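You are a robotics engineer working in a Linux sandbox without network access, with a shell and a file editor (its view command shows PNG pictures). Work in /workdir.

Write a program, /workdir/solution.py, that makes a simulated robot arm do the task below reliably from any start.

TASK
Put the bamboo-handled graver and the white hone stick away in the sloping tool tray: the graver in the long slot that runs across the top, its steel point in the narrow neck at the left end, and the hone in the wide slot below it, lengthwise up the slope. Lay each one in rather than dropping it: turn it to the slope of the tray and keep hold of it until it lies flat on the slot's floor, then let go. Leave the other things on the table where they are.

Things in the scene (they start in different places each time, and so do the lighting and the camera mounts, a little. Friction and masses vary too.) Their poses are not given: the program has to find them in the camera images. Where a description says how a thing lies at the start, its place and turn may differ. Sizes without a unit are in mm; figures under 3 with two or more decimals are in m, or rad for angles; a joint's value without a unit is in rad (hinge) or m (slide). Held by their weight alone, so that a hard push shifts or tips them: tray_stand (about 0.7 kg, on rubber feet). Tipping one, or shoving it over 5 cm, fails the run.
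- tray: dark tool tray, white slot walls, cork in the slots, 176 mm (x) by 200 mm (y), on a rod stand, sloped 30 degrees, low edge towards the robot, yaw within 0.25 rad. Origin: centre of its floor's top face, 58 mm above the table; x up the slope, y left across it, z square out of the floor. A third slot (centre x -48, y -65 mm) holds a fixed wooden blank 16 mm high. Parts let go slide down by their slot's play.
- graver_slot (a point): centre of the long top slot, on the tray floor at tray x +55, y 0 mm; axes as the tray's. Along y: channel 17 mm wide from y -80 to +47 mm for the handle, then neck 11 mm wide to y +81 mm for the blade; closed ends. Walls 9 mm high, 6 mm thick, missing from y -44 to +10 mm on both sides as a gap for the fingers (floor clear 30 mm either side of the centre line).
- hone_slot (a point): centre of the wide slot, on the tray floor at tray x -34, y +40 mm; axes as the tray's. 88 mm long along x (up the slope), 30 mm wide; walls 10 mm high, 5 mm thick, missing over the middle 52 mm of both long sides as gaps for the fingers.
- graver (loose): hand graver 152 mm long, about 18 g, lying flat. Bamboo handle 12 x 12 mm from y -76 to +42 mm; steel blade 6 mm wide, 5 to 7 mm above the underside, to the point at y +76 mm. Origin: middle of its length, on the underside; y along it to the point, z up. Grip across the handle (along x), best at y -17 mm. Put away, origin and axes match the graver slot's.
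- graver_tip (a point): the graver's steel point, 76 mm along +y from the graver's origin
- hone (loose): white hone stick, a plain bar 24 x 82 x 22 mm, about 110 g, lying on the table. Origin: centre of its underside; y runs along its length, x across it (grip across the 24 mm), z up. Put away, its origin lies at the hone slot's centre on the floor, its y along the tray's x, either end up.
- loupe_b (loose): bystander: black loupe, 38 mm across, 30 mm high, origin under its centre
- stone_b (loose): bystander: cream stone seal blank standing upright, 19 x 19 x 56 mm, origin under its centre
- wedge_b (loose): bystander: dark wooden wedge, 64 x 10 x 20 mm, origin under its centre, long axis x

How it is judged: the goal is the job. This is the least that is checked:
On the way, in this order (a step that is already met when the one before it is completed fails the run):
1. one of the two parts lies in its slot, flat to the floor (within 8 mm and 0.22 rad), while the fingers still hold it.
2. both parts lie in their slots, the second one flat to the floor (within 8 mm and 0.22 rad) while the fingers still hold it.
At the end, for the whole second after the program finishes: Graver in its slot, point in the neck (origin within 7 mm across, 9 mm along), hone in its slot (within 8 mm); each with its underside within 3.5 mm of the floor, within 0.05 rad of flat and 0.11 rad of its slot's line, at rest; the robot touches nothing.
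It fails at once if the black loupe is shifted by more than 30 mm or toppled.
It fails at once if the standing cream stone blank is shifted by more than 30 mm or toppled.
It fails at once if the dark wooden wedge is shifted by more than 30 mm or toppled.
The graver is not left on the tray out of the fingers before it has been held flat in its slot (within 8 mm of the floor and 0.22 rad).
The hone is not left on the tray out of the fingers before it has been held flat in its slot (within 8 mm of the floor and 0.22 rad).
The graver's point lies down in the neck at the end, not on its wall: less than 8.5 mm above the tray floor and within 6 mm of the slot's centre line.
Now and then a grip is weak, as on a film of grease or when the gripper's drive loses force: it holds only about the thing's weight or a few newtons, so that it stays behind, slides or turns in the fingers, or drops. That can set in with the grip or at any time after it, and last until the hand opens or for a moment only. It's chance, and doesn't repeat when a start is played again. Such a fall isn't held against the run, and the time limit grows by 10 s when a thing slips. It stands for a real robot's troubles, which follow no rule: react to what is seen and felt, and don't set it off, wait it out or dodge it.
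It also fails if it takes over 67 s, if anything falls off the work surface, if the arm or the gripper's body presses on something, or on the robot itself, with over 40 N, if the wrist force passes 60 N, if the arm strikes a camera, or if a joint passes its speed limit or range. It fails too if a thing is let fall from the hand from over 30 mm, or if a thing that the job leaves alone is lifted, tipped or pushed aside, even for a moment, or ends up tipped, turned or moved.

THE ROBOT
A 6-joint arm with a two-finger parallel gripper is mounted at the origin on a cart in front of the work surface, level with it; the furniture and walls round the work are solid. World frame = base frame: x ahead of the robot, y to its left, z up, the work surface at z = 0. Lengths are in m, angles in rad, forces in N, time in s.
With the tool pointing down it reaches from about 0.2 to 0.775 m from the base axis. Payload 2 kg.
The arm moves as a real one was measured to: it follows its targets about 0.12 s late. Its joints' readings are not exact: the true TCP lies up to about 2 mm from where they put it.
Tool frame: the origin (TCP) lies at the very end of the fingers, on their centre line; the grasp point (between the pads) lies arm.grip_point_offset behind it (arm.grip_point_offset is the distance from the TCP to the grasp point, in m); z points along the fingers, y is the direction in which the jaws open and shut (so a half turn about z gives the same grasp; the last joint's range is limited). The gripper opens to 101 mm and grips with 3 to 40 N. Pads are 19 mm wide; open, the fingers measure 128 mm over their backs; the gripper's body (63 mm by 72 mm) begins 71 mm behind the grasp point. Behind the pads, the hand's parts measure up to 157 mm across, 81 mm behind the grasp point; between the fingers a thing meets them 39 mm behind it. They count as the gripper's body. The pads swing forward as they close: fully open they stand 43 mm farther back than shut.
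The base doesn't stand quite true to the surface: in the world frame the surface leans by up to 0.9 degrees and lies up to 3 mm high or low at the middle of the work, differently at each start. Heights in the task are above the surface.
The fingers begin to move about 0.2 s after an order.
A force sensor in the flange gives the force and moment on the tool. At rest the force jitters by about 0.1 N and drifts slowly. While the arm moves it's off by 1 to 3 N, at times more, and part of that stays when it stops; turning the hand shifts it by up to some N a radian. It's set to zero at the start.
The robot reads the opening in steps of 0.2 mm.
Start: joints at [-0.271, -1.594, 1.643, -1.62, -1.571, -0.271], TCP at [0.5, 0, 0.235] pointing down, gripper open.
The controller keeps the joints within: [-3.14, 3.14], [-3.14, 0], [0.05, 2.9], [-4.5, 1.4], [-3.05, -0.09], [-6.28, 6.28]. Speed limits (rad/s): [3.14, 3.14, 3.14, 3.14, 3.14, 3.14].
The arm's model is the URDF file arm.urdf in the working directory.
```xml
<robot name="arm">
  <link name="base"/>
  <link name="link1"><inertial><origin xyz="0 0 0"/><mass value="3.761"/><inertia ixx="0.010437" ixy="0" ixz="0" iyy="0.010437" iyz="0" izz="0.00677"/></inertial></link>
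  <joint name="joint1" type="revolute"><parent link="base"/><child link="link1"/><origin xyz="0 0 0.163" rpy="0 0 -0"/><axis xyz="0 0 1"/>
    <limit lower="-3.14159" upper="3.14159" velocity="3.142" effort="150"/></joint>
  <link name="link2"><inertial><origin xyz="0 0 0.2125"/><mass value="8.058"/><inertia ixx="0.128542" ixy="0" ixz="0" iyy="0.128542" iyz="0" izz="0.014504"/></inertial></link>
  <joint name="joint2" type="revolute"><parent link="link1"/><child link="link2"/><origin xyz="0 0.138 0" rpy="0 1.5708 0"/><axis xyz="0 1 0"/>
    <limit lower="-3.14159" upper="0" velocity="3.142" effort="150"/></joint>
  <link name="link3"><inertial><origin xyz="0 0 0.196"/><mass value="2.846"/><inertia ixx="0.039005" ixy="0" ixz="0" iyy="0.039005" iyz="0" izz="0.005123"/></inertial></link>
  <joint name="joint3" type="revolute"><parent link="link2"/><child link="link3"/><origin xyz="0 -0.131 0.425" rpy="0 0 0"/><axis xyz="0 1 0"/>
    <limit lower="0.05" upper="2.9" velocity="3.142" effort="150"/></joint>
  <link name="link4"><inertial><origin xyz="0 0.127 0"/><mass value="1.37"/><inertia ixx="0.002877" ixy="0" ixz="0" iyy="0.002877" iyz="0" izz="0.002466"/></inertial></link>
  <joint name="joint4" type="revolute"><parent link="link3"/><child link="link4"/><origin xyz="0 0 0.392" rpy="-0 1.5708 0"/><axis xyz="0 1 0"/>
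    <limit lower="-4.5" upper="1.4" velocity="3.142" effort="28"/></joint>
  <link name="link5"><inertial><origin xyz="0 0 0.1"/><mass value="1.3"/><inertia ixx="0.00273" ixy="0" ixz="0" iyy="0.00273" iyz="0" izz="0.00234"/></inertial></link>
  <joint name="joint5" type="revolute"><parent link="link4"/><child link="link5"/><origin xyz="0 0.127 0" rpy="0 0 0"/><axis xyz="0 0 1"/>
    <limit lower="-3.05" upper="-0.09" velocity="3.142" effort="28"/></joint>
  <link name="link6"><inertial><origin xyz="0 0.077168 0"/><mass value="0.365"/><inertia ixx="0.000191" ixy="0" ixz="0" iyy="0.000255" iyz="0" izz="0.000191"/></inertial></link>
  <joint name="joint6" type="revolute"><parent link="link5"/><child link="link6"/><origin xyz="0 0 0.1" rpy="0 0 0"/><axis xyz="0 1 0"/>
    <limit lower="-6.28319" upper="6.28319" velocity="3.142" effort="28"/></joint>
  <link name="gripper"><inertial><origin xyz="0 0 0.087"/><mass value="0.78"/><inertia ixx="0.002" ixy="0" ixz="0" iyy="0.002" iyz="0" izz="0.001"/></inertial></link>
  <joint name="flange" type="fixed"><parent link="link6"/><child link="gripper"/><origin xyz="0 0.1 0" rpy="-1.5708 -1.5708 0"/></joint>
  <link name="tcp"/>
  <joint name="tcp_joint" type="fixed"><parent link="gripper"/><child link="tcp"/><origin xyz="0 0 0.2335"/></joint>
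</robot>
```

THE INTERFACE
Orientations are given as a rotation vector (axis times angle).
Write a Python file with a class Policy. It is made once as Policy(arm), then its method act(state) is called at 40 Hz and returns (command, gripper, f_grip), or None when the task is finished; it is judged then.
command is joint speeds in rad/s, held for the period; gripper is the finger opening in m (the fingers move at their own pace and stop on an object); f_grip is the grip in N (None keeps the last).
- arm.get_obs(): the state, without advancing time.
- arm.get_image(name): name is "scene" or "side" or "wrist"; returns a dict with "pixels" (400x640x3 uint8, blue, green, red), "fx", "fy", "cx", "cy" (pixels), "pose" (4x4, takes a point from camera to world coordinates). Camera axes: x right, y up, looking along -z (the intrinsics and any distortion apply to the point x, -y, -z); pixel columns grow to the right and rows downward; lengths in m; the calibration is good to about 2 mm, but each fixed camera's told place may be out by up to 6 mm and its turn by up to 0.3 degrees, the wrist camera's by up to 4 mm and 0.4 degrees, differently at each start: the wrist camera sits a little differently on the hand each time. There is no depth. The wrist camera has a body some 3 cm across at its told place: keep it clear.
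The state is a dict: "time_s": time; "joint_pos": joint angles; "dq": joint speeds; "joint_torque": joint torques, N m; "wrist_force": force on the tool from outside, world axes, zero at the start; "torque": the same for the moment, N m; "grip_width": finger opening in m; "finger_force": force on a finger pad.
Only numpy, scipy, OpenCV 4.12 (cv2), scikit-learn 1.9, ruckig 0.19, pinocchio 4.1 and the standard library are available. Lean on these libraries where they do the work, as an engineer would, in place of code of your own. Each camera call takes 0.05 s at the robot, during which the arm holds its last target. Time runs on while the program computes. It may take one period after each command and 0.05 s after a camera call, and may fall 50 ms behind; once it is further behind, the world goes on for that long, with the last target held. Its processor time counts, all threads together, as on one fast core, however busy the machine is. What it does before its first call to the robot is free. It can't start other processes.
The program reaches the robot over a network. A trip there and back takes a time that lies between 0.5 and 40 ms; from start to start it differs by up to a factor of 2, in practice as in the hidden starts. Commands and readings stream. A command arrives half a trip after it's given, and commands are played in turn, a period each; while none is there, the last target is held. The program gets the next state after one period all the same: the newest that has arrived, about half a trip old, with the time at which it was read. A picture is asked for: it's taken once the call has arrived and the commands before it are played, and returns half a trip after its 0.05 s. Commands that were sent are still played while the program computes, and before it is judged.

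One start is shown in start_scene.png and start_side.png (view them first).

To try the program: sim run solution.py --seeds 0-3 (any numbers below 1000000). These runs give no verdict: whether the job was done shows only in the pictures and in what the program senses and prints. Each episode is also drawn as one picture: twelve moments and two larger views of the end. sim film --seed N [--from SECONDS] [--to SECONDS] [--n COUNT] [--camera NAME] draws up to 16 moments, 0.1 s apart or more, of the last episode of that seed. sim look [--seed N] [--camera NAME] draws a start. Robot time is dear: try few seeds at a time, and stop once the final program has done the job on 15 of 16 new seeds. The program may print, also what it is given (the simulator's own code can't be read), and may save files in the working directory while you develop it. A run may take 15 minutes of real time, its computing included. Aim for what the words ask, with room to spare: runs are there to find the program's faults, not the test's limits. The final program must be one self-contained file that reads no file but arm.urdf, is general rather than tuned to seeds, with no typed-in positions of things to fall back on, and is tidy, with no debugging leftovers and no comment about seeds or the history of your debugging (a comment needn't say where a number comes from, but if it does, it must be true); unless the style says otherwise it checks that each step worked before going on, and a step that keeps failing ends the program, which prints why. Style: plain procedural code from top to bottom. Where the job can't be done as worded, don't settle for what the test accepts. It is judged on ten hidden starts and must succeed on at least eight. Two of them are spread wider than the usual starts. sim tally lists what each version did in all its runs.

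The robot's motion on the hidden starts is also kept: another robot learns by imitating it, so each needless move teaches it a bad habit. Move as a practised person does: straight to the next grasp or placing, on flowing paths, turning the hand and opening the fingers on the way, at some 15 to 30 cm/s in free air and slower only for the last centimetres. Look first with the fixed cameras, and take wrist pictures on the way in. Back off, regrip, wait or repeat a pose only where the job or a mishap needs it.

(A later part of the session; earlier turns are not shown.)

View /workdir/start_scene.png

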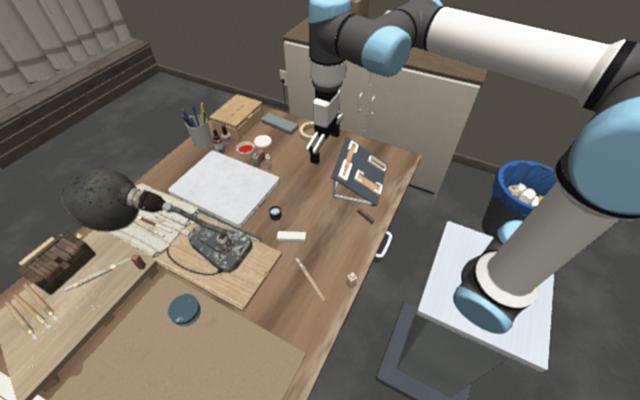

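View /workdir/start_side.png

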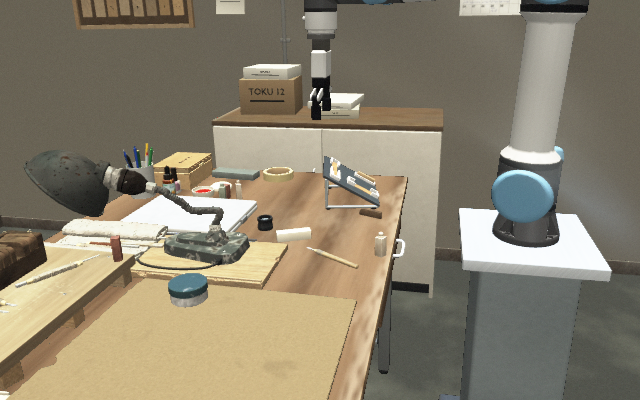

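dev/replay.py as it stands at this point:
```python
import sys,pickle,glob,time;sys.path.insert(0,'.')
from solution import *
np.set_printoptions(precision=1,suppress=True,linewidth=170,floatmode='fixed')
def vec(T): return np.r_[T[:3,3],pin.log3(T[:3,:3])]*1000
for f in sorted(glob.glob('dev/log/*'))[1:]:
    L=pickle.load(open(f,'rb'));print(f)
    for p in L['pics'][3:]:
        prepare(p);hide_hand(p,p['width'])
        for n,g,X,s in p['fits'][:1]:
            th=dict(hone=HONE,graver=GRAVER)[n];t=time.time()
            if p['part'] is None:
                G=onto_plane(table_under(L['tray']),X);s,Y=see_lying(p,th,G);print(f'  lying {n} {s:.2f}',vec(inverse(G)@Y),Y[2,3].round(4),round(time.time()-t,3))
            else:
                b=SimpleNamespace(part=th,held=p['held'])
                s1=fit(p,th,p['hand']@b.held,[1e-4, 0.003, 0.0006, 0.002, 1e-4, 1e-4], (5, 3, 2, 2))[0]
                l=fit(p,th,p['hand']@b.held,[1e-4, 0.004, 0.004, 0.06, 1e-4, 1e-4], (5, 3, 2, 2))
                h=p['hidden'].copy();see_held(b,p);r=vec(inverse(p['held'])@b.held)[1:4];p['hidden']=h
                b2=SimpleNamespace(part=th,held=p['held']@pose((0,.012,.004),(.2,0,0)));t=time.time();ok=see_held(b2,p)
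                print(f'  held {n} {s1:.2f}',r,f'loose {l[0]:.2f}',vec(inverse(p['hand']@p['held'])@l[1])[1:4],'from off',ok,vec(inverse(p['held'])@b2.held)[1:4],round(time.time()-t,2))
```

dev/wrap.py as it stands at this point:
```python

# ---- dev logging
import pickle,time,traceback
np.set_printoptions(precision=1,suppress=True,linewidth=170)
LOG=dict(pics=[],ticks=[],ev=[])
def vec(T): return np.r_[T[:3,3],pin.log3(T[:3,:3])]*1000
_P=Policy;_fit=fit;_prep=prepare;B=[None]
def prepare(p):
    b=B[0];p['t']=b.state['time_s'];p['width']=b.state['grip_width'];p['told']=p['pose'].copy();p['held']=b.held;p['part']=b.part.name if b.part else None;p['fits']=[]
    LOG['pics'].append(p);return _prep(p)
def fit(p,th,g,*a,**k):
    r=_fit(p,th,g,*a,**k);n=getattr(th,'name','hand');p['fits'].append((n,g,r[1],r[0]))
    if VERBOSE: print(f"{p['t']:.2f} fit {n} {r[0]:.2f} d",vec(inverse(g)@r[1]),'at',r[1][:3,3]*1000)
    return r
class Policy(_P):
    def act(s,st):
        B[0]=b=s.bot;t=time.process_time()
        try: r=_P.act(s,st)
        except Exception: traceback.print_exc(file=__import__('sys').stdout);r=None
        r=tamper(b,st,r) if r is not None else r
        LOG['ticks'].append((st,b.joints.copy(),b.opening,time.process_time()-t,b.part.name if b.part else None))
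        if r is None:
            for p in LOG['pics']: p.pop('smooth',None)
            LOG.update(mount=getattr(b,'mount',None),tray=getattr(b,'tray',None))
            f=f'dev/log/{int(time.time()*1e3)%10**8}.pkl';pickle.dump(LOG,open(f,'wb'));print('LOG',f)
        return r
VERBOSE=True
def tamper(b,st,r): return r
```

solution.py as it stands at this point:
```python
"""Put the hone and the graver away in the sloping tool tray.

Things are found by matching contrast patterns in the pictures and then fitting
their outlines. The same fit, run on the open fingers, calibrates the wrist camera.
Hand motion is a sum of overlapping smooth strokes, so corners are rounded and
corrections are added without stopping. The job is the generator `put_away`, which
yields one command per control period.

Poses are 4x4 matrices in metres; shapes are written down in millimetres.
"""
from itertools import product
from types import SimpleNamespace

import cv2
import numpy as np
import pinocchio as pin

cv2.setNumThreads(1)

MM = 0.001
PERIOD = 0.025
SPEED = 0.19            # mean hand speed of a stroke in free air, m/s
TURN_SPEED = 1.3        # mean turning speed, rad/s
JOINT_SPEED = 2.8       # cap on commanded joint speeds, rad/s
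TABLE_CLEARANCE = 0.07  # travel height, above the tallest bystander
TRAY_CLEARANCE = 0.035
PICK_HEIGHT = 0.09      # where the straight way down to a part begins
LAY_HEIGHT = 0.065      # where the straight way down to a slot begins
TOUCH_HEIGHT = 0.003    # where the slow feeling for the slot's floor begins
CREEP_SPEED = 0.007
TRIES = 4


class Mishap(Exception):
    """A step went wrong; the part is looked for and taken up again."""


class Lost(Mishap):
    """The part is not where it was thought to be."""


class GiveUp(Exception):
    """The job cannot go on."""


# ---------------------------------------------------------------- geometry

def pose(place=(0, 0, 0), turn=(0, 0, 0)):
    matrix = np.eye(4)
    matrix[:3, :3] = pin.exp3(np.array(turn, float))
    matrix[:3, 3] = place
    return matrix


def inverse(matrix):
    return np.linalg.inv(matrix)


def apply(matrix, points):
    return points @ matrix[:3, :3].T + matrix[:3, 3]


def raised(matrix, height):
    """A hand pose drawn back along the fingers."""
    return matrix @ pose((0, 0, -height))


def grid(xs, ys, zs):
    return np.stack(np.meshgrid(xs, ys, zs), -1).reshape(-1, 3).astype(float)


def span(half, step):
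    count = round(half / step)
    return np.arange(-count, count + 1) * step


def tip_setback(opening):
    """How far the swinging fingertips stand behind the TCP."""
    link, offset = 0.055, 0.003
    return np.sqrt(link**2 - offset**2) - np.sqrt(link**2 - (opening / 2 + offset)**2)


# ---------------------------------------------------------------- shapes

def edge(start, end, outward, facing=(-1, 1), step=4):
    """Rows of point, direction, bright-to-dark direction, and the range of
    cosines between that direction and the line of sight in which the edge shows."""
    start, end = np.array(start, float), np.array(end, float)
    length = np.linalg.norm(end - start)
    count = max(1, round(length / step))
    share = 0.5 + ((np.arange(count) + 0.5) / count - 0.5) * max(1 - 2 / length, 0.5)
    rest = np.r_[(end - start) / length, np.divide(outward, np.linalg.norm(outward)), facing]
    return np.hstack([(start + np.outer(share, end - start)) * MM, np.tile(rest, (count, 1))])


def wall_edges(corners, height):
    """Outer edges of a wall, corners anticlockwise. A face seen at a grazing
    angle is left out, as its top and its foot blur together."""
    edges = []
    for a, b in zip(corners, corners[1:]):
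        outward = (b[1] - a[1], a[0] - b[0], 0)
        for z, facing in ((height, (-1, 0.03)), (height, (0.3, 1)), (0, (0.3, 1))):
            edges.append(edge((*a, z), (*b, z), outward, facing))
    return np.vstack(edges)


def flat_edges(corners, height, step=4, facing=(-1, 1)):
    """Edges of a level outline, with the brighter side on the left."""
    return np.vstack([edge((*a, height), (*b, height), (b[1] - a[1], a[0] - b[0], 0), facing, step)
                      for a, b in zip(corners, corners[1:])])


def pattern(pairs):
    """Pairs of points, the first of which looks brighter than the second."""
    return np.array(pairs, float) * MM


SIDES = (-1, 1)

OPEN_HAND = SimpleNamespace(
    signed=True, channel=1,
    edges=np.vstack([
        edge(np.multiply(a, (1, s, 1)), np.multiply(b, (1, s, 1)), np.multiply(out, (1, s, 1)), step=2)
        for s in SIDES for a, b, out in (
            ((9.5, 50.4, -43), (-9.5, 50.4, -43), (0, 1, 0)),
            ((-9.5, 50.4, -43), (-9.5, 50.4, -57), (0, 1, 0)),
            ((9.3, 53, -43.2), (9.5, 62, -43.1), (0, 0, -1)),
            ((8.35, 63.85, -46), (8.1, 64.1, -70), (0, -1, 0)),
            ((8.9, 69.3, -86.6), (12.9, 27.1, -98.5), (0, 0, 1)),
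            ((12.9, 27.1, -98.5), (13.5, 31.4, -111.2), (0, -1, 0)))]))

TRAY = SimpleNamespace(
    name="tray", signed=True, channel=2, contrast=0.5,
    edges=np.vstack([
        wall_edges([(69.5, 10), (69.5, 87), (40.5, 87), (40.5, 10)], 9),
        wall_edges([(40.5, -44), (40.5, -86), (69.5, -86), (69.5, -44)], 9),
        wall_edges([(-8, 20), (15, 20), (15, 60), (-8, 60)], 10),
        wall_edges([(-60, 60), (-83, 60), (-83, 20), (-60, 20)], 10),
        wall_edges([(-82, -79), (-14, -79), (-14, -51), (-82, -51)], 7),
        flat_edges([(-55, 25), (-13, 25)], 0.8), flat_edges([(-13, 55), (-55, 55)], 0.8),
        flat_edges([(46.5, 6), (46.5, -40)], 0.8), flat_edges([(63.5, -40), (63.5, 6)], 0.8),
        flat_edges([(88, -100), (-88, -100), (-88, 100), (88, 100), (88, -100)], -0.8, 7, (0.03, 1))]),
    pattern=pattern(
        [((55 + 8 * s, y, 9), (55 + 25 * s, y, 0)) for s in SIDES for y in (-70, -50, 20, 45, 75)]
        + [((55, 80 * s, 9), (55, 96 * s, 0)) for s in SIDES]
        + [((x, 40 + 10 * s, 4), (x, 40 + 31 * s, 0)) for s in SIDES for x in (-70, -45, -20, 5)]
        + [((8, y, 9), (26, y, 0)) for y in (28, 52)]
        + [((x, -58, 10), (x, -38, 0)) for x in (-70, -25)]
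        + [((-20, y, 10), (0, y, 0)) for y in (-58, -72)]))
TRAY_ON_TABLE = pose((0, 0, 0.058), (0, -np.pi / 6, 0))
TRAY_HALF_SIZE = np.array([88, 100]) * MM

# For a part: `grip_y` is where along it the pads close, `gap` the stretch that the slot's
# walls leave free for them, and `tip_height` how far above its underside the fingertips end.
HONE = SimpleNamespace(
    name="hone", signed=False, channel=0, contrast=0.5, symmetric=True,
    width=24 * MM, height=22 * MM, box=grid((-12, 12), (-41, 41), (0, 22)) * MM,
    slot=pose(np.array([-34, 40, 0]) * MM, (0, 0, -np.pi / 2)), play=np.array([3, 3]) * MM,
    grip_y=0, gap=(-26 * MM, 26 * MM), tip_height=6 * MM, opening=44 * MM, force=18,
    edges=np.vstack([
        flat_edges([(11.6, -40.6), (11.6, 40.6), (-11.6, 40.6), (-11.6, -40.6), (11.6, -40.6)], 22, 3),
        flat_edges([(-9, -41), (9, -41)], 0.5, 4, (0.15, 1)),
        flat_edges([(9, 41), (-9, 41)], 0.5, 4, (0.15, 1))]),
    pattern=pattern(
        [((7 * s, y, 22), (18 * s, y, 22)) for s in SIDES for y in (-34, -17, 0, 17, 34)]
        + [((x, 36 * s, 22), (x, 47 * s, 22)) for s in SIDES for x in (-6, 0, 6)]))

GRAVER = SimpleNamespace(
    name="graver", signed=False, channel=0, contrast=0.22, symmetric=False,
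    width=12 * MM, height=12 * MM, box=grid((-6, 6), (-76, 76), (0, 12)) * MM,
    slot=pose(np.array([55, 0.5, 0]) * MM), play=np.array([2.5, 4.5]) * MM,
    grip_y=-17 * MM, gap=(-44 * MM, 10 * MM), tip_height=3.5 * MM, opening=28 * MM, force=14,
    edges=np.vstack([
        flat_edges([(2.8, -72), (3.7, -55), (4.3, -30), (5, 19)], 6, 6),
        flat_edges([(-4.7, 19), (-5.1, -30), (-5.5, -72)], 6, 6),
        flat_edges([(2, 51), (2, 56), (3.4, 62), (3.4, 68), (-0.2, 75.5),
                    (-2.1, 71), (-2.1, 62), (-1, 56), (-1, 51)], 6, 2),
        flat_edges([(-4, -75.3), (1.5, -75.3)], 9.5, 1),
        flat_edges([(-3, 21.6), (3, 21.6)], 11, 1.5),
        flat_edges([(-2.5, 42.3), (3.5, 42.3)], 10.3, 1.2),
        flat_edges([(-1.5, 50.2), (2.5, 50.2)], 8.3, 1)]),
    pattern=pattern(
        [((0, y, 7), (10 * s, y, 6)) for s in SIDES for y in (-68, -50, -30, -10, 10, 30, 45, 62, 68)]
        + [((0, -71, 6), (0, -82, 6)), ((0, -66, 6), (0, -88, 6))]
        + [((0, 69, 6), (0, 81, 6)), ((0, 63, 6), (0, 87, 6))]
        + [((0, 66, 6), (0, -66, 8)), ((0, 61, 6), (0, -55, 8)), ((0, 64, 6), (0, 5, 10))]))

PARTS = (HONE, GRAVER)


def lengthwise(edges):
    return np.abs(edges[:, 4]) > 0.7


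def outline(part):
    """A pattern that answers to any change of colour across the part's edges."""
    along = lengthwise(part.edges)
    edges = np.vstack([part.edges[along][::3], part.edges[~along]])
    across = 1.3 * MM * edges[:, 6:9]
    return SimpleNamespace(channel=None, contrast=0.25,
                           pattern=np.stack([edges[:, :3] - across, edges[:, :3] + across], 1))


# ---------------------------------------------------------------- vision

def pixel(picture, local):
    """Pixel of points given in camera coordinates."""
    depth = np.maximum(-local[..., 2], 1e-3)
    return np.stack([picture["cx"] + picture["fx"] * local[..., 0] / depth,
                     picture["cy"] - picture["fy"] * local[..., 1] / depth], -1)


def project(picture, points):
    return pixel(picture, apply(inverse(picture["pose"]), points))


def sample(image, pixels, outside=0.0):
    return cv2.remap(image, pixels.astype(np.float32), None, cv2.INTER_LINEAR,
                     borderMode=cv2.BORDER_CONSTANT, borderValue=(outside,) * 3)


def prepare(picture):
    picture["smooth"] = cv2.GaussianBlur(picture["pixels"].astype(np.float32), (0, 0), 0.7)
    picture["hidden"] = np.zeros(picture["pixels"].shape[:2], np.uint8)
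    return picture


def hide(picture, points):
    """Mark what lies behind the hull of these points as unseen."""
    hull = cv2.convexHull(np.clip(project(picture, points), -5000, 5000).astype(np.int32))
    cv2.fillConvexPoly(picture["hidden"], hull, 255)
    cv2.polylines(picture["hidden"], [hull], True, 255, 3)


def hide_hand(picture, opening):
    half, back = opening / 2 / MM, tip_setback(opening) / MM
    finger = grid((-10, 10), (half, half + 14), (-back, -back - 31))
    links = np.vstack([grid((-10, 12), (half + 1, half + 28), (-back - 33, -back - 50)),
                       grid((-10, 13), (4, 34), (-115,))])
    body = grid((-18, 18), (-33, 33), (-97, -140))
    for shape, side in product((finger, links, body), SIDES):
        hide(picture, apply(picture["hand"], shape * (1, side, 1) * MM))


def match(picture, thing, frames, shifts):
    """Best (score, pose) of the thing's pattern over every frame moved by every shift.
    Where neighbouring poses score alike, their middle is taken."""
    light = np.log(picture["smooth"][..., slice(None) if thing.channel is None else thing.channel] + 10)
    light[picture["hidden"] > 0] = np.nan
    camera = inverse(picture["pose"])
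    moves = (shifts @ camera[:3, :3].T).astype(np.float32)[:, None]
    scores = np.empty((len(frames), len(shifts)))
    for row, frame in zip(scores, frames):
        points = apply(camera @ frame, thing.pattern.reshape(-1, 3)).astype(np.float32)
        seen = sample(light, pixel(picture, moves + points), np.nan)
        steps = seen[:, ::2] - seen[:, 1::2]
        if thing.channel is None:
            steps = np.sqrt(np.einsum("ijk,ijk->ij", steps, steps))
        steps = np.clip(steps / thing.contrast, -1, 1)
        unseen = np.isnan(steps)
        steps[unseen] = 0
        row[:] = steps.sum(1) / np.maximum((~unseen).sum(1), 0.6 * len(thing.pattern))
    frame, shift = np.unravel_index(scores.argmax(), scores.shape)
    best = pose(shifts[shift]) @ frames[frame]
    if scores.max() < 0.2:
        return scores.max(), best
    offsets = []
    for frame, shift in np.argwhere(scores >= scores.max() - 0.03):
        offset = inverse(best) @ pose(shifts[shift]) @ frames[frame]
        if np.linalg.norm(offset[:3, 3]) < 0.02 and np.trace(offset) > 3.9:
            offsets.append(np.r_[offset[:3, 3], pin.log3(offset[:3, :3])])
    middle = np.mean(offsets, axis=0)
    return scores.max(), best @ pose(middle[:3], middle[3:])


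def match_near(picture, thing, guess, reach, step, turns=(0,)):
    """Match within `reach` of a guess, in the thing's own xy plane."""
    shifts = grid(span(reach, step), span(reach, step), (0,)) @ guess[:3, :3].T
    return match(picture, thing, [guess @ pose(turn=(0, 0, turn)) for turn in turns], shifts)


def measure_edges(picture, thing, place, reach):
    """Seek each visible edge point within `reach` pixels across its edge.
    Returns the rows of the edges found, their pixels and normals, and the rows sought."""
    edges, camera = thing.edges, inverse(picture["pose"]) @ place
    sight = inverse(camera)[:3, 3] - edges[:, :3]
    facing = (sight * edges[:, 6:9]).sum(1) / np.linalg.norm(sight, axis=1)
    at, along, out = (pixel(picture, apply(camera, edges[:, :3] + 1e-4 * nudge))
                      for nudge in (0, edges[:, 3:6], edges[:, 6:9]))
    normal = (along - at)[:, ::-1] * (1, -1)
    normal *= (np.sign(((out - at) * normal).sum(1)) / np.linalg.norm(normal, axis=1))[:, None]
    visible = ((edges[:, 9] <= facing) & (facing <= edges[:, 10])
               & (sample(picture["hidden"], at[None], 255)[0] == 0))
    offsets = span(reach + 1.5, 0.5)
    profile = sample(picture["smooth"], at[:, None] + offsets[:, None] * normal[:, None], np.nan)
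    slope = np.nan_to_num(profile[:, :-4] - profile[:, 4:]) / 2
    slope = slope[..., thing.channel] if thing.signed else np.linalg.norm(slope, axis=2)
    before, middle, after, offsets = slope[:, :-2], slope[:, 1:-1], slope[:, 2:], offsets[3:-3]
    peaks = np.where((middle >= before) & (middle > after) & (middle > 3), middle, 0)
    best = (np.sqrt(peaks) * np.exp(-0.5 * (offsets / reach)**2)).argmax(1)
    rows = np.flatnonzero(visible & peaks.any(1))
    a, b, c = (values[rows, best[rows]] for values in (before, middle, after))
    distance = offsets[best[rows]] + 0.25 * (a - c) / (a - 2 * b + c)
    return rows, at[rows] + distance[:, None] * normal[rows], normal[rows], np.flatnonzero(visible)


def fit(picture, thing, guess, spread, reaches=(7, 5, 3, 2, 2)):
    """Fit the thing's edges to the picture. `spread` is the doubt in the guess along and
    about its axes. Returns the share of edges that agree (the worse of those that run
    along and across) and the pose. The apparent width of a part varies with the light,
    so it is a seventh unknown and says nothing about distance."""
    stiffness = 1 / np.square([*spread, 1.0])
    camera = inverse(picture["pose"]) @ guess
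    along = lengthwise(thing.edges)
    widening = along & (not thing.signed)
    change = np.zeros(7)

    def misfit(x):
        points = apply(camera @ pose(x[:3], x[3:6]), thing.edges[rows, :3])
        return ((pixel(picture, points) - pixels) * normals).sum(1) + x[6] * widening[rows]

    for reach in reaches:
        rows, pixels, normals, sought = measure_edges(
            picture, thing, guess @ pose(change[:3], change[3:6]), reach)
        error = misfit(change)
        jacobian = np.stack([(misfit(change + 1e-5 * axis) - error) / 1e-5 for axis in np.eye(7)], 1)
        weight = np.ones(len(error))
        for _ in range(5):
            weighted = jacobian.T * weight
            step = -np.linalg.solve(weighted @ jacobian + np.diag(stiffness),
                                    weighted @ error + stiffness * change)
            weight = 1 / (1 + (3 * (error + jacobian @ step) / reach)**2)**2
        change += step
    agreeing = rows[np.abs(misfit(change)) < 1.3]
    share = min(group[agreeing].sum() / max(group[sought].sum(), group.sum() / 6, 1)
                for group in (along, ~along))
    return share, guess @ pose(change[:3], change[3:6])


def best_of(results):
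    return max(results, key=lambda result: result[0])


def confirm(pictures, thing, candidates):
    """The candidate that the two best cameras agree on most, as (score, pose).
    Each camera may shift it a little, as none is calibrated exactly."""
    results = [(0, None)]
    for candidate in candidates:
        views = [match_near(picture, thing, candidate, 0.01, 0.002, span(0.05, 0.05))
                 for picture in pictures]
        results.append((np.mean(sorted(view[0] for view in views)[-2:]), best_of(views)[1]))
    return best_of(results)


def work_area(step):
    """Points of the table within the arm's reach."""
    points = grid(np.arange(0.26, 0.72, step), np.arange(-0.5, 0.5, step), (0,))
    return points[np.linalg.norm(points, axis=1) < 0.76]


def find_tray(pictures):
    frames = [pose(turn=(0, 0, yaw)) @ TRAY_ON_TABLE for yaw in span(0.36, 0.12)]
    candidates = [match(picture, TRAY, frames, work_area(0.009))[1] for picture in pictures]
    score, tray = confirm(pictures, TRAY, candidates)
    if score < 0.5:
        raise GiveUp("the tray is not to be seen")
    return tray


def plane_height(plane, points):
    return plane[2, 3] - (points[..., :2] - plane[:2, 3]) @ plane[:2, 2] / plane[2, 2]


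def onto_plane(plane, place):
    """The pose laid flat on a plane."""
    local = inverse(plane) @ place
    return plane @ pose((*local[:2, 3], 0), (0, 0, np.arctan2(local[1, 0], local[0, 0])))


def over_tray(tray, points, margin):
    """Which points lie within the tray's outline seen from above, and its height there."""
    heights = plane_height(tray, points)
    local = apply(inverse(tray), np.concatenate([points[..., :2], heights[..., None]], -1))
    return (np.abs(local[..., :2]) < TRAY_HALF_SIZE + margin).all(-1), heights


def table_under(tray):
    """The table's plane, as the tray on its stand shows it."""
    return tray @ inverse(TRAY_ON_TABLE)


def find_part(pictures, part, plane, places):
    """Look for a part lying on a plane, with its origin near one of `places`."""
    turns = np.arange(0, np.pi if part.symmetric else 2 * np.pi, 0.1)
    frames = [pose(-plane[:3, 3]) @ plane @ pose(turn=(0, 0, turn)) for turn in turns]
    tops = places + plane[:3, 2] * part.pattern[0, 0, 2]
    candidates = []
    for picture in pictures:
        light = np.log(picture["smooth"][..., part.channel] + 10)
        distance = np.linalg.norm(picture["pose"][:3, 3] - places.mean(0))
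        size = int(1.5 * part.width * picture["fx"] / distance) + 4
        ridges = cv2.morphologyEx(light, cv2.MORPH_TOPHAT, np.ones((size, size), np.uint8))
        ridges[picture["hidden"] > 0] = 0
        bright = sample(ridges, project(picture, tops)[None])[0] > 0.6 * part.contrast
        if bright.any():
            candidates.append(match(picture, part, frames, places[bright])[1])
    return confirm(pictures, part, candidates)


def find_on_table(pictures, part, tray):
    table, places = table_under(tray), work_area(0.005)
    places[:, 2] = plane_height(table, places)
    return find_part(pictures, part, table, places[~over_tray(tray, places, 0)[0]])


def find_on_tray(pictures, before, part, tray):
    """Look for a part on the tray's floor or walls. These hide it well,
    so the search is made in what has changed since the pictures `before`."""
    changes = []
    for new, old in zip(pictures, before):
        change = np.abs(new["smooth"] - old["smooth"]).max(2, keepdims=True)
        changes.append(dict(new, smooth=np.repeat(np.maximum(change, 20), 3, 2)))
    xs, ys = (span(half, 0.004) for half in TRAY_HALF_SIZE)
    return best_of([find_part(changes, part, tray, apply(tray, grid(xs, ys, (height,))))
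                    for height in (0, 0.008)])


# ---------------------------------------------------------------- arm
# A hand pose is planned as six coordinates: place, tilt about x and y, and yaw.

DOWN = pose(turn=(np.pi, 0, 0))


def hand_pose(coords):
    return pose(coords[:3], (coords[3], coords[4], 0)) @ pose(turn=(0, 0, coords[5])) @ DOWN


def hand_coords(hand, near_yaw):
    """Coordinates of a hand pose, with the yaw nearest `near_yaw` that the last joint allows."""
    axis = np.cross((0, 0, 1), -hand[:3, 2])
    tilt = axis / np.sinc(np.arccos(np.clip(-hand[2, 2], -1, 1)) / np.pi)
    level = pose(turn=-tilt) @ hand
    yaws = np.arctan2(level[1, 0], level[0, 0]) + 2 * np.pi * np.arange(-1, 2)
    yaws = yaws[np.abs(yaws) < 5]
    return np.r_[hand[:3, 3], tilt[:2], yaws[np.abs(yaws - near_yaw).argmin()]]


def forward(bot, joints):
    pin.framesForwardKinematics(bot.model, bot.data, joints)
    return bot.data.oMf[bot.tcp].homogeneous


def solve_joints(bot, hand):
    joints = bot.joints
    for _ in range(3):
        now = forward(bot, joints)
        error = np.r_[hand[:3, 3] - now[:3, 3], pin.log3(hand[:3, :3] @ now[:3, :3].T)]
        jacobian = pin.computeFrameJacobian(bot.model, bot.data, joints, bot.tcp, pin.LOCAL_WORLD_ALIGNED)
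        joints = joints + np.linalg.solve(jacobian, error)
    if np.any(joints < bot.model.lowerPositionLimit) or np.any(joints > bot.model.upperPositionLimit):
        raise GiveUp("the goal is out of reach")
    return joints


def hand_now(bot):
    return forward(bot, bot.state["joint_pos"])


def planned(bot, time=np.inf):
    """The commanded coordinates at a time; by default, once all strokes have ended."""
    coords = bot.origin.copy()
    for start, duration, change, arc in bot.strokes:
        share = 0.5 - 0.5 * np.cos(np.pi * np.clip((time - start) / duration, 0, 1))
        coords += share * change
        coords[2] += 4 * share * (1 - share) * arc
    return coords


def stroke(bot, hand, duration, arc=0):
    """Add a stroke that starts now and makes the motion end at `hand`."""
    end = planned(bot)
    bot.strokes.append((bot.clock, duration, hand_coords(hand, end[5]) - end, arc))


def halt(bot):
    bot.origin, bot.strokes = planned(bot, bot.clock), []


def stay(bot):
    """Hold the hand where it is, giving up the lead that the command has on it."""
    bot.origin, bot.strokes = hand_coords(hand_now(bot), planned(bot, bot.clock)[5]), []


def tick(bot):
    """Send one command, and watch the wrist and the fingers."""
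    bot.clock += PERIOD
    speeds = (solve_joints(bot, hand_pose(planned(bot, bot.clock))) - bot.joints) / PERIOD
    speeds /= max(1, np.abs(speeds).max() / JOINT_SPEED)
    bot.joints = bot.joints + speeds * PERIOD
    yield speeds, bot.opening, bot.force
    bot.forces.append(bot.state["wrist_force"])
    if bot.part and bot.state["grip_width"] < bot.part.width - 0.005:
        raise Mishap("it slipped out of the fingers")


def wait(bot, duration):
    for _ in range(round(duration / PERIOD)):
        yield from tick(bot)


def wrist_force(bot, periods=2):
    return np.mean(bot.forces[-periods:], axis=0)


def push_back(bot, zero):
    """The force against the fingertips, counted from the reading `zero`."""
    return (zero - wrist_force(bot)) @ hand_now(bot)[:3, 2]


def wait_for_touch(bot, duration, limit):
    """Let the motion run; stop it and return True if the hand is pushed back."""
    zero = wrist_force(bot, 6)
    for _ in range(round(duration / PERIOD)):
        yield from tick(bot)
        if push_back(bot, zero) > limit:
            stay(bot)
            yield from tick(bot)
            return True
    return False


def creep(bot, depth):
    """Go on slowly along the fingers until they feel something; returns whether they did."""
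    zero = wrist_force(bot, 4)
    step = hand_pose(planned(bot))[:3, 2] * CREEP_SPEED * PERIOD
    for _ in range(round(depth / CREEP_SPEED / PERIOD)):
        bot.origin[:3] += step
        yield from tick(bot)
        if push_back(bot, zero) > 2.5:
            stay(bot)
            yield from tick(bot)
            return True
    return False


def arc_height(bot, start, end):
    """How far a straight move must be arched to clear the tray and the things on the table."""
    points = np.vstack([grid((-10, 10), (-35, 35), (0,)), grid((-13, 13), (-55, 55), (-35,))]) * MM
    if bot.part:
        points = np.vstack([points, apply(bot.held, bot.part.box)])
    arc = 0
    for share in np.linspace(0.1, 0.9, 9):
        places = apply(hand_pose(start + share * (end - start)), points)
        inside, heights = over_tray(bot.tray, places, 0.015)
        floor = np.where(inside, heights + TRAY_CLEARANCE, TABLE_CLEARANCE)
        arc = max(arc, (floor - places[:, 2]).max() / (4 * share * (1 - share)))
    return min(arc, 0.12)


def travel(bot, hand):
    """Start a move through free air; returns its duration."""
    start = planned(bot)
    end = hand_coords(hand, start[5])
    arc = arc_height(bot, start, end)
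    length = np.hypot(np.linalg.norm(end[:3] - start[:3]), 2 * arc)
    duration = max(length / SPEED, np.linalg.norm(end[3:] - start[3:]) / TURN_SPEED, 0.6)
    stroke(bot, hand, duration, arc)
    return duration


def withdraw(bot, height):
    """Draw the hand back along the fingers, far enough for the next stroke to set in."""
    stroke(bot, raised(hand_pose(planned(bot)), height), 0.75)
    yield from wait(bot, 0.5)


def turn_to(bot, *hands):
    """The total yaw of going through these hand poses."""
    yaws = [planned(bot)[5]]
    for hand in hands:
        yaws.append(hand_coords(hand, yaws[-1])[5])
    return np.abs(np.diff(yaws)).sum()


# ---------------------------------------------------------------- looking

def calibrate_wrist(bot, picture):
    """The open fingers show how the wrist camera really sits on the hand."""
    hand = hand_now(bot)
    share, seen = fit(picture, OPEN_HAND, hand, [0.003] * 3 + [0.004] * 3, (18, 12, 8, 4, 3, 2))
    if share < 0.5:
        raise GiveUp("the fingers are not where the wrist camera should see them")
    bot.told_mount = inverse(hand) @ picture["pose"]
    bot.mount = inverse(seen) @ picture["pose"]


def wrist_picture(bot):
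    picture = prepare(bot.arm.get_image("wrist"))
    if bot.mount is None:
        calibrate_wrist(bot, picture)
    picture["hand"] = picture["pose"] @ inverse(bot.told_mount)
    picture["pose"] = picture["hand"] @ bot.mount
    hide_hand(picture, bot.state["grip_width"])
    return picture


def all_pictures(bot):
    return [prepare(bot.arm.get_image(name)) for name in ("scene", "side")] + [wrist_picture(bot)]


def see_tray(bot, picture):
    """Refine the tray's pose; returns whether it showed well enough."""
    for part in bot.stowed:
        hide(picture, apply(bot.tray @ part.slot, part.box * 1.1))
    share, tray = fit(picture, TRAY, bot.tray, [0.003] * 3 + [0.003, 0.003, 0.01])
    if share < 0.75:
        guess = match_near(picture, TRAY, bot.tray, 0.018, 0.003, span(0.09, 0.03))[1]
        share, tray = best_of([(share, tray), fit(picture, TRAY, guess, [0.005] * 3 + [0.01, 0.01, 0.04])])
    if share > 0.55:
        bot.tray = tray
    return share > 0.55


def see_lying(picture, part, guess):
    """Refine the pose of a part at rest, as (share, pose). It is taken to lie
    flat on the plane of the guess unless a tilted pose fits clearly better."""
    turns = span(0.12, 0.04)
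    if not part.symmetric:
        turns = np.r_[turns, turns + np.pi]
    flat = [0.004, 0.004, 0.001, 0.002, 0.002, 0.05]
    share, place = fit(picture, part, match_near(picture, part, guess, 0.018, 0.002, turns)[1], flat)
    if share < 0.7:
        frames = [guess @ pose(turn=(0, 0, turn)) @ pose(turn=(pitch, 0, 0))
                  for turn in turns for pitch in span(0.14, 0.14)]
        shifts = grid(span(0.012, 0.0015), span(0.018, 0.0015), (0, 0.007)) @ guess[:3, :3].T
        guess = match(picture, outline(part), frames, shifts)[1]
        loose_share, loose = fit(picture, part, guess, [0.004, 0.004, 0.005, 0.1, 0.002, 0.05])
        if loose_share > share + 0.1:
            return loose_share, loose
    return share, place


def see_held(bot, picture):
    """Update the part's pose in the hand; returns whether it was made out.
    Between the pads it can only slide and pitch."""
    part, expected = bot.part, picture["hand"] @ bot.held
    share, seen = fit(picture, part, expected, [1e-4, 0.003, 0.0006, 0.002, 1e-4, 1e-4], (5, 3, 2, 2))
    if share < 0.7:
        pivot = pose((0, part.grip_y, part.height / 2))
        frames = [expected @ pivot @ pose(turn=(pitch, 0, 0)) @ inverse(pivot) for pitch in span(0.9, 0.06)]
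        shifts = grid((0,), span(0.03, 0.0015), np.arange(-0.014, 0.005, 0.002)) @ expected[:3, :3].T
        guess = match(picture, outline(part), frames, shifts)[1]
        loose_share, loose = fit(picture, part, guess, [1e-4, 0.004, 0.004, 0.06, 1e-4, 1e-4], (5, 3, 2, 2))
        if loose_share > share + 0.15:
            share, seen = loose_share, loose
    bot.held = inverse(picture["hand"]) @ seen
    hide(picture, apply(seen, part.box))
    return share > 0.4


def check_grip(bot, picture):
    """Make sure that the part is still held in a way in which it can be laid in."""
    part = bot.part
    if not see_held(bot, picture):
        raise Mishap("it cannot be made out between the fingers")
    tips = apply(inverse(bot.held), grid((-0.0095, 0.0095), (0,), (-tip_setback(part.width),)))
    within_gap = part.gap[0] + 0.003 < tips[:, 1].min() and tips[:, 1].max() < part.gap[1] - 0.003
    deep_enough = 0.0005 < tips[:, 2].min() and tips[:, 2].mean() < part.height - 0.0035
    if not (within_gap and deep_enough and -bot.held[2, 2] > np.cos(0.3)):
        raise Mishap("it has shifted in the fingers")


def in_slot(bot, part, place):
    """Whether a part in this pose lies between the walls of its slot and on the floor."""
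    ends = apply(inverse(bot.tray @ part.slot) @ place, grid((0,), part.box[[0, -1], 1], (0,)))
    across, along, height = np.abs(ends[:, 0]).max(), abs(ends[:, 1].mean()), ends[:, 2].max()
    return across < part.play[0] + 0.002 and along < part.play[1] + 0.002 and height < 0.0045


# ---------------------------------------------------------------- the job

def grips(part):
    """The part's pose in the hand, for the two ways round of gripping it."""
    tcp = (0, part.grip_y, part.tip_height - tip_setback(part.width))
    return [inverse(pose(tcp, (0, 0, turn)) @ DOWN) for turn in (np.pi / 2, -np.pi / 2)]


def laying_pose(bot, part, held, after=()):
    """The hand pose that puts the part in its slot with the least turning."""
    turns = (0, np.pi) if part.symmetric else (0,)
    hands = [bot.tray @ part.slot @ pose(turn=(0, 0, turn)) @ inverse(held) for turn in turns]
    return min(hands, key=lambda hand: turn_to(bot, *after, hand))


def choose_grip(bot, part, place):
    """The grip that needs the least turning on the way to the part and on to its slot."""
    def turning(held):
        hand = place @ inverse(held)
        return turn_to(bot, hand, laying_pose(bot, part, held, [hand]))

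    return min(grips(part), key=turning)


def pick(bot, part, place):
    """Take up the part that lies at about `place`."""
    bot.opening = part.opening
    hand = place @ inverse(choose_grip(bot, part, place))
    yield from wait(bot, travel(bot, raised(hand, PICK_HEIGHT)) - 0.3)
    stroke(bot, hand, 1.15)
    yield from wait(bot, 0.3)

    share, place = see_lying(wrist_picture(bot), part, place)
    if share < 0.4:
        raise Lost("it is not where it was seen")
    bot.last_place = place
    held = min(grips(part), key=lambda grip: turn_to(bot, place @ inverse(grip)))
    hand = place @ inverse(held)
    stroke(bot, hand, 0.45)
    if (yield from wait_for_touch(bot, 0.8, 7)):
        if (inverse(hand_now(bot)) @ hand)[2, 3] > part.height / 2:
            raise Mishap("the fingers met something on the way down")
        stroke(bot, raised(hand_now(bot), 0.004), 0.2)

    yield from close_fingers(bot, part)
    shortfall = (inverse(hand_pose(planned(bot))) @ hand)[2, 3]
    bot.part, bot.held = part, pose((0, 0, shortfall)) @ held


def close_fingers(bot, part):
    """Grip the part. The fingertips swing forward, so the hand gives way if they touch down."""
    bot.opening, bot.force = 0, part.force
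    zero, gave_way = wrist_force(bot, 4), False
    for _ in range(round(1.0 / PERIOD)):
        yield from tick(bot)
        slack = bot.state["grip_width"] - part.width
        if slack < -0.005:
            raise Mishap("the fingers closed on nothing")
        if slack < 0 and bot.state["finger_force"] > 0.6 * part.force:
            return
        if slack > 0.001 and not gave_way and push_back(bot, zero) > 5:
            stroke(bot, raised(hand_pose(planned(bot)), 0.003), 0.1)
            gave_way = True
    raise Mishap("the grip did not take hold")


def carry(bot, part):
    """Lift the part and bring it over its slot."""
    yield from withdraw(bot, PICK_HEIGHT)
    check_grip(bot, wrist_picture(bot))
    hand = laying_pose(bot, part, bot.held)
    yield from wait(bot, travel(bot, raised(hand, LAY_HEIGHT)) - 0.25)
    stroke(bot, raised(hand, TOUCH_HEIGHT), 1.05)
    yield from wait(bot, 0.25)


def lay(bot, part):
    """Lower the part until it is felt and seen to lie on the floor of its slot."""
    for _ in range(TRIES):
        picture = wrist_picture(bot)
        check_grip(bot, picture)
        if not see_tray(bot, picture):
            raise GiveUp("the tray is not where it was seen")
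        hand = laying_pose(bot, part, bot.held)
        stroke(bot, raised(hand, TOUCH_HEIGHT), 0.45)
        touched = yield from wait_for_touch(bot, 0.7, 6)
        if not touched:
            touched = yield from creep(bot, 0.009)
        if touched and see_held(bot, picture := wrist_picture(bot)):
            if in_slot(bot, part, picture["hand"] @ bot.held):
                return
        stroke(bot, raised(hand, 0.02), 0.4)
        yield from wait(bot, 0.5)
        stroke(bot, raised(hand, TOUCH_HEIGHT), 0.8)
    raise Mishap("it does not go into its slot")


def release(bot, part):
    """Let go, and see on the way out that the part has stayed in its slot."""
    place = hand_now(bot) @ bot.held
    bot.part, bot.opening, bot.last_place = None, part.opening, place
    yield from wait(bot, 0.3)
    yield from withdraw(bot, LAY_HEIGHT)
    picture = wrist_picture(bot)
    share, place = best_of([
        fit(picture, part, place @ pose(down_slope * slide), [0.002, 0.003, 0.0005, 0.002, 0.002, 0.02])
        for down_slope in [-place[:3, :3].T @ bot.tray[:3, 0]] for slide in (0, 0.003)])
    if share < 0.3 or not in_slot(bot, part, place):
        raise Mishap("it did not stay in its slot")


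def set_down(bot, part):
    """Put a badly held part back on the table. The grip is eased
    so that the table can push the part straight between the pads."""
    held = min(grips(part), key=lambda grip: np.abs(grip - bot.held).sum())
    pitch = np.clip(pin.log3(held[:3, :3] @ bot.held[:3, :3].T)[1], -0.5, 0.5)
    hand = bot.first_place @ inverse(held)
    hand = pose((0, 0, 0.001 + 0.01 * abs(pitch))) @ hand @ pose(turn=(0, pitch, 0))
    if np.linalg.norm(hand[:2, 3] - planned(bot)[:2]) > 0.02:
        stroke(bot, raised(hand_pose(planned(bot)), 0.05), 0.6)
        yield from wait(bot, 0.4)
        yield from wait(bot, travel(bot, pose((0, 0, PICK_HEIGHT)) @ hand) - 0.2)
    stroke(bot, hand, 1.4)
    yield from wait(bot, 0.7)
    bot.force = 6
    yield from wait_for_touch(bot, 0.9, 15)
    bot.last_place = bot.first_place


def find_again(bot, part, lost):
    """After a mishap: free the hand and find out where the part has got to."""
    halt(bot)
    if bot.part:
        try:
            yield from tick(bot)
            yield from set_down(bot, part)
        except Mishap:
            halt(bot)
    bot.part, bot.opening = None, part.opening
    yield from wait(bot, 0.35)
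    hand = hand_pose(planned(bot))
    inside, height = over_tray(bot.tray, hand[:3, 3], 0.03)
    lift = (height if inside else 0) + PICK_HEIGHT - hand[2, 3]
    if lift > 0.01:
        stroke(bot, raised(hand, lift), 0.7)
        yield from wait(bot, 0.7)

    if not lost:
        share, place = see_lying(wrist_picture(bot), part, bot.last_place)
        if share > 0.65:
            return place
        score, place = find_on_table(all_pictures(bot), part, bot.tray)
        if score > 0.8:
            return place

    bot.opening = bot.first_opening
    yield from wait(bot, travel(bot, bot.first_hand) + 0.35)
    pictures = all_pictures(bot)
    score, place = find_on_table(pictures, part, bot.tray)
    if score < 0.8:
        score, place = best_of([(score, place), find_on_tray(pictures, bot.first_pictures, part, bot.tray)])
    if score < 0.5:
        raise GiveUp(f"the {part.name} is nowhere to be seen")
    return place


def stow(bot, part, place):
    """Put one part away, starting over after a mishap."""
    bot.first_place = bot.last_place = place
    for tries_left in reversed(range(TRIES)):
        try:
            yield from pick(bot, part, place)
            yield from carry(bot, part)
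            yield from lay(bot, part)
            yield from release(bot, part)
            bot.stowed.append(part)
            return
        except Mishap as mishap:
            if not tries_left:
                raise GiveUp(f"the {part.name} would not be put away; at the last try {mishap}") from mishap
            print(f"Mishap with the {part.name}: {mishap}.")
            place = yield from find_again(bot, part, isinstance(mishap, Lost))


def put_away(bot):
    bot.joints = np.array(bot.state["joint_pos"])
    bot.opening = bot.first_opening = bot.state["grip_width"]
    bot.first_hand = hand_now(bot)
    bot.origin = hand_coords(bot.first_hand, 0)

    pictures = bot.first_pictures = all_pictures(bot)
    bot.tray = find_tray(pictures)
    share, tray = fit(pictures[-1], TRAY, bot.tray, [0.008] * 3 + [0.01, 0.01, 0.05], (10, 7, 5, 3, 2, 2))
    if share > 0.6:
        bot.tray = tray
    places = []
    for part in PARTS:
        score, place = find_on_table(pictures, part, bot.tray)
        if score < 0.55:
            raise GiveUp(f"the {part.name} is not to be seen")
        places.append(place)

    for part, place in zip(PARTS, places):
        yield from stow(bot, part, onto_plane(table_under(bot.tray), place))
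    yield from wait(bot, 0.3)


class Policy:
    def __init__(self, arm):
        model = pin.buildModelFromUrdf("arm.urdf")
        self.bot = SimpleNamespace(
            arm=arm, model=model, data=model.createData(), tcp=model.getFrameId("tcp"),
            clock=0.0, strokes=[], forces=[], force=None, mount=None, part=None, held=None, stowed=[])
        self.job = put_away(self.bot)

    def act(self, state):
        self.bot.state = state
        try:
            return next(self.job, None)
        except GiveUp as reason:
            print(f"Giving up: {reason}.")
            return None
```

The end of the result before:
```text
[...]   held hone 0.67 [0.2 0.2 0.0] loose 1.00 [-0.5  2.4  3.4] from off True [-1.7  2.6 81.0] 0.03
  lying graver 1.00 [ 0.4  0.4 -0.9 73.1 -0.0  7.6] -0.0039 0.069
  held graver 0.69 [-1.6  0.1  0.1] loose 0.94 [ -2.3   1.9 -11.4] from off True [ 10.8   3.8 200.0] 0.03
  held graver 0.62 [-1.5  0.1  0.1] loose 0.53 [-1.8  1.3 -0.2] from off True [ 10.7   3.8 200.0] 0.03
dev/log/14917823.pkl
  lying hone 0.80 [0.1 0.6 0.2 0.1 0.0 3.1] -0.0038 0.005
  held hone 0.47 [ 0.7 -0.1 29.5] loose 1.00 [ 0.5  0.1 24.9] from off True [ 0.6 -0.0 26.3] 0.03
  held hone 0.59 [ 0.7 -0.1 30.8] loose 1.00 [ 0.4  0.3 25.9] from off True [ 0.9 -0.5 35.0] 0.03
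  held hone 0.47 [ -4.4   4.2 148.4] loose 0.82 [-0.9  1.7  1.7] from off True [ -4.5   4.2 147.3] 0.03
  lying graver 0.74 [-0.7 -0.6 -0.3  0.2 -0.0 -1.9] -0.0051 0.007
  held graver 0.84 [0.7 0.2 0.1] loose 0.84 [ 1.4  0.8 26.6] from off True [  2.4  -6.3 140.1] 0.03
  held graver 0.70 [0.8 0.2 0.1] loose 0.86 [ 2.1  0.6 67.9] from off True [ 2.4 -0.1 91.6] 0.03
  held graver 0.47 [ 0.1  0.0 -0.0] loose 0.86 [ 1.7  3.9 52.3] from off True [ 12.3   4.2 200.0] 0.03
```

```bash
cd /workdir; python - <<'E'
s=open('solution.py').read()
def rep(a,b,n=1):
    global s
    assert s.count(a)>=1,a
    s=s.replace(a,b)
rep('''    picture["hidden"] = np.zeros''','''    picture["light"] = cv2.log(picture["smooth"] + 10)
    picture["hidden"] = np.zeros''')
rep('''    light = np.log(picture["smooth"][..., slice(None) if thing.channel is None else thing.channel] + 10)
    light[picture["hidden"] > 0] = np.nan
''','''    light = picture["light"][..., slice(None) if thing.channel is None else thing.channel].copy()
    light[picture["hidden"] > 0] = np.nan
''')
rep('''light = np.log(picture["smooth"][..., part.channel] + 10)''','''light = picture["light"][..., part.channel]''')
rep('''dict(new, smooth=np.repeat(np.maximum(change, 20), 3, 2))''','''dict(new, light=np.repeat(np.log(np.maximum(change, 20)), 3, 2))''')
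rep('''    agreeing = rows[np.abs(misfit(change)) < 1.3]
    share = min(group[agreeing].sum() / max(group[sought].sum(), group.sum() / 6, 1)
                for group in (along, ~along))
''','''    agreement = np.exp(-(misfit(change) / 1.5)**2)
    share = min(agreement[group[rows]].sum() / max(group[sought].sum(), group.sum() / 5)
                for group in (along, ~along))
''')
a=s.index('def see_lying');b=s.index('def check_grip')
s=s[:a]+'''def pitch_between(first, second):
    return np.arcsin(np.clip(first[:3, 2] @ second[:3, 1], -1, 1))


def see_lying(picture, part, guess):
    """Refine the pose of a part at rest, as (share, pose). It is taken to lie
    flat on the plane of the guess unless a tilted pose fits clearly better."""
    turns = span(0.12, 0.04)
    if not part.symmetric:
        turns = np.r_[turns, turns + np.pi]
    near = match_near(picture, part, guess, 0.018, 0.002, turns)[1]
    share, place = fit(picture, part, near, [0.004, 0.004, 0.001, 0.002, 0.002, 0.05])
    if share > 0.6:
        return share, place
    results = [(share + 0.15, place)]
    for pitch, height in product(span(0.14, 0.14), (0, 0.007)):
        frames = [guess @ pose((0, 0, height), (0, 0, turn)) @ pose(turn=(pitch, 0, 0)) for turn in turns]
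        shifts = grid(span(0.012, 0.0015), span(0.018, 0.0015), (0,)) @ guess[:3, :3].T
        near = match(picture, outline(part), frames, shifts)[1]
        results.append(fit(picture, part, near, [0.004, 0.004, 0.004, 0.06, 0.002, 0.05]))
    best = best_of(results)
    return (share, place) if best is results[0] else best


def see_held(bot, picture):
    """Update the part's pose in the hand; returns whether it was made out. Between the pads
    it can only slide and pitch. Changes too small to tell from noise are mostly passed over."""
    part, expected = bot.part, picture["hand"] @ bot.held
    loose, firm = [1e-4, 0.004, 0.003, 0.04, 1e-4, 1e-4], [1e-4, 0.003, 0.0007, 0.002, 1e-4, 1e-4]
    share, seen = fit(picture, part, expected, loose)
    if share < 0.6:
        pivot = pose((0, part.grip_y, part.height / 2))
        shifts = grid((0,), span(0.03, 0.0015), np.arange(-0.012, 0.005, 0.002)) @ expected[:3, :3].T
        for pitch in span(0.9, 0.1):
            frame = expected @ pivot @ pose(turn=(pitch, 0, 0)) @ inverse(pivot)
            other = fit(picture, part, match(picture, outline(part), [frame], shifts)[1], loose)
            if other[0] - 0.1 * abs(pitch) > max(share, 0.6):
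                share, seen = other[0] - 0.1 * abs(pitch), other[1]
    moved = np.linalg.norm(seen[:3, 3] - expected[:3, 3])
    if moved < 0.0045 and abs(pitch_between(expected, seen)) < part.pitch_noise:
        seen = fit(picture, part, expected, firm)[1]
    bot.held = inverse(picture["hand"]) @ seen
    hide(picture, apply(seen, part.box))
    return share > 0.45


'''+s[b:]
rep("opening=44 * MM, force=18,","opening=44 * MM, force=18,\n    pitch_noise=0.045,")
rep("opening=28 * MM, force=14,","opening=28 * MM, force=14,\n    pitch_noise=0.08,")
open('solution.py','w').write(s)
r=open('dev/replay.py').read()
a=r.index("                b=SimpleNamespace(part=th,held=p['held'])")
r=r[:a]+'''                h=p['hidden'].copy();b=SimpleNamespace(part=th,held=p['held'])
                l=fit(p,th,p['hand']@b.held,[1e-4, 0.004, 0.003, 0.04, 1e-4, 1e-4]);see_held(b,p);o=f'  held {n} {l[0]:.2f} {vec(inverse(p["hand"]@p["held"])@l[1])[1:4]} -> {vec(inverse(p["held"])@b.held)[1:4]} |'
                for off in (pose((0,.012,.004),(.2,0,0)),pose((0,-.007,0)),pose((0,0,.002),(-.3,0,0))):
                    p['hidden']=h.copy();b2=SimpleNamespace(part=th,held=p['held']@off);t=time.time();ok=see_held(b2,p);o+=f" {ok} {vec(inverse(p['held'])@b2.held)[1:4].round()}"
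                print(o,round(time.time()-t,2))
'''
open('dev/replay.py','w').write(r)
E
sed -i "s/p.pop('smooth',None)/p.pop('smooth',None);p.pop('light',None)/" dev/wrap.py; python dev/replay.py
```

```text
dev/log/14818359.pkl
  lying hone 0.99 [ 0.2 -0.8  0.4  0.1  0.0  0.1] 0.001 0.006
  held hone 0.99 [-0.3  1.8 11.3] -> [-0.1  0.0  0.2] | True [-0.0  1.0 17.0] True [-0.0  2.0  9.0] True [-0.0  2.0 12.0] 0.07
  held hone 0.96 [-0.4  1.8 13.3] -> [-0.3  0.2  0.1] | True [ 0.0  1.0 25.0] True [-1.0  2.0 10.0] True [-1.0  3.0  3.0] 0.08
  held hone 0.87 [-0.3  1.8 13.1] -> [-0.3  0.1  0.1] | True [-1.0  2.0  8.0] True [-6.0  0.0 -0.0] True [-1.0  2.0 11.0] 0.07
  lying graver 0.94 [-0.2 -0.2  0.4 -0.1 -0.0  0.9] -0.0024 0.008
  held graver 0.85 [ 0.5 -1.2  8.2] -> [ 0.5 -0.2  0.0] | True [ 0.0 -2.0  5.0] True [ 0.0 -2.0  5.0] True [ 2.0 -3.0 96.0] 0.08
  held graver 0.68 [ 0.9  0.1 23.3] -> [ 0.5 -0.1  0.0] | True [  3.0  -3.0 175.0] True [  3.0  -4.0 168.0] True [  4.0  -2.0 176.0] 0.07
  held graver 0.79 [ 0.5  1.3 -7.9] -> [0.5 0.1 0.1] | True [ 1.0  1.0 -6.0] True [ 1.0  1.0 -7.0] True [ 1.0  2.0 -0.0] 0.08
dev/log/14907565.pkl
  lying hone 0.96 [-0.2 -1.3  0.5  0.3 -0.0  0.0] 0.0028 0.006
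dev/log/14911326.pkl
  lying hone 0.74 [-0.5 -0.8  0.6  0.2 -0.0  0.3] 0.002 0.006
dev/log/14911684.pkl
  lying hone 0.97 [-0.1 -0.5  0.6  0.2  0.0  3.1] -0.0045 0.006
  held hone 0.99 [-0.6 -1.6 11.9] -> [-1.5 -0.4 -0.1] | True [-0.0 -2.0 16.0] True [-0.0 -2.0 17.0] True [  -1.0    2.0 -300.0] 0.0
  held hone 0.93 [-0.8 -1.4 10.6] -> [-1.6 -0.3 -0.1] | True [ 0.0 -3.0 29.0] True [-5.0  3.0 94.0] True [  -1.0    2.0 -300.0] 0.0
  held hone 0.94 [-1.0 -1.2  2.0] -> [-1.3 -0.5 -0.2] | True [-1.0 -1.0  3.0] True [-8.0  0.0 -0.0] True [-1.0 -1.0  2.0] 0.07
  lying graver 0.86 [-0.0 -0.9  0.7  0.3  0.0  0.2] -0.0052 0.007
dev/log/14913838.pkl
  lying hone 0.90 [ 0.0 -0.1  0.5  0.2 -0.0 -1.8] -0.0028 0.005
  held hone 0.99 [ 0.4  1.0 13.0] -> [0.3 0.5 0.4] | True [ 0.0  1.0 13.0] True [ 0.0  1.0 12.0] True [ 0.0  1.0 13.0] 0.07
  held hone 0.96 [-0.0  1.6  6.5] -> [0.3 0.5 0.3] | True [0.0 1.0 7.0] True [-0.0  2.0  1.0] True [-0.0  2.0  2.0] 0.07
  held hone 0.88 [-0.4  2.2  7.6] -> [0.2 0.2 0.1] | True [-1.0  3.0  3.0] True [-7.0  0.0 -0.0] True [-1.0  3.0  1.0] 0.07
  lying graver 0.68 [ 0.4  0.0  0.2  0.1 -0.0  6.2] -0.0028 0.006
  held graver 0.70 [-1.9  1.4 -0.3] -> [-1.6  0.1  0.1] | True [  -4.0   -6.0 -119.0] True [ -3.0   3.0 -29.0] True [ -6.0   7.0 -92.0] 0.07
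  held graver 0.57 [-3.5  3.0 13.0] -> [ -19.2    1.5 -107.7] | True [ 11.0   4.0 200.0] True [-7.0  0.0  0.0] True [-23.0   7.0 -74.0] 0.07
dev/log/14917823.pkl
  lying hone 0.77 [0.1 0.6 0.2 0.1 0.0 3.1] -0.0038 0.005
  held hone 0.97 [ 0.4  0.1 24.8] -> [-0.4 -0.0  0.0] | True [ 0.0  0.0 21.0] True [ 0.0  0.0 21.0] True [ 0.0  1.0 21.0] 0.07
  held hone 0.95 [ 0.2  0.5 25.2] -> [-0.6  0.1 -0.0] | True [ 1.0 -1.0 41.0] True [ 1.0 -1.0 42.0] True [ 1.0 -1.0 42.0] 0.07
  held hone 0.87 [-0.7  1.5  3.5] -> [-0.4  0.2 -0.0] | True [  4.0   6.0 216.0] True [-8.0  0.0 -0.0] True [-1.0  2.0 -4.0] 0.08
  lying graver 0.79 [-0.7 -0.6 -0.3  0.2 -0.0 -1.9] -0.0051 0.007
  held graver 0.81 [ 1.1  0.7 15.3] -> [0.7 0.2 0.1] | True [  5.0  -9.0 250.0] True [ 1.0 -6.0 64.0] True [ 1.0  1.0 16.0] 0.07
  held graver 0.79 [ 1.6  0.7 40.5] -> [0.8 0.2 0.1] | True [ 2.0 -0.0 95.0] True [ 2.0 -0.0 95.0] True [ 2.0 -0.0 94.0] 0.07
  held graver 0.82 [ 1.6  3.7 46.6] -> [ 0.1  0.0 -0.0] | True [  5.0  -9.0 294.0] True [ 2.0  3.0 73.0] True [ 2.0  4.0 73.0] 0.07
```

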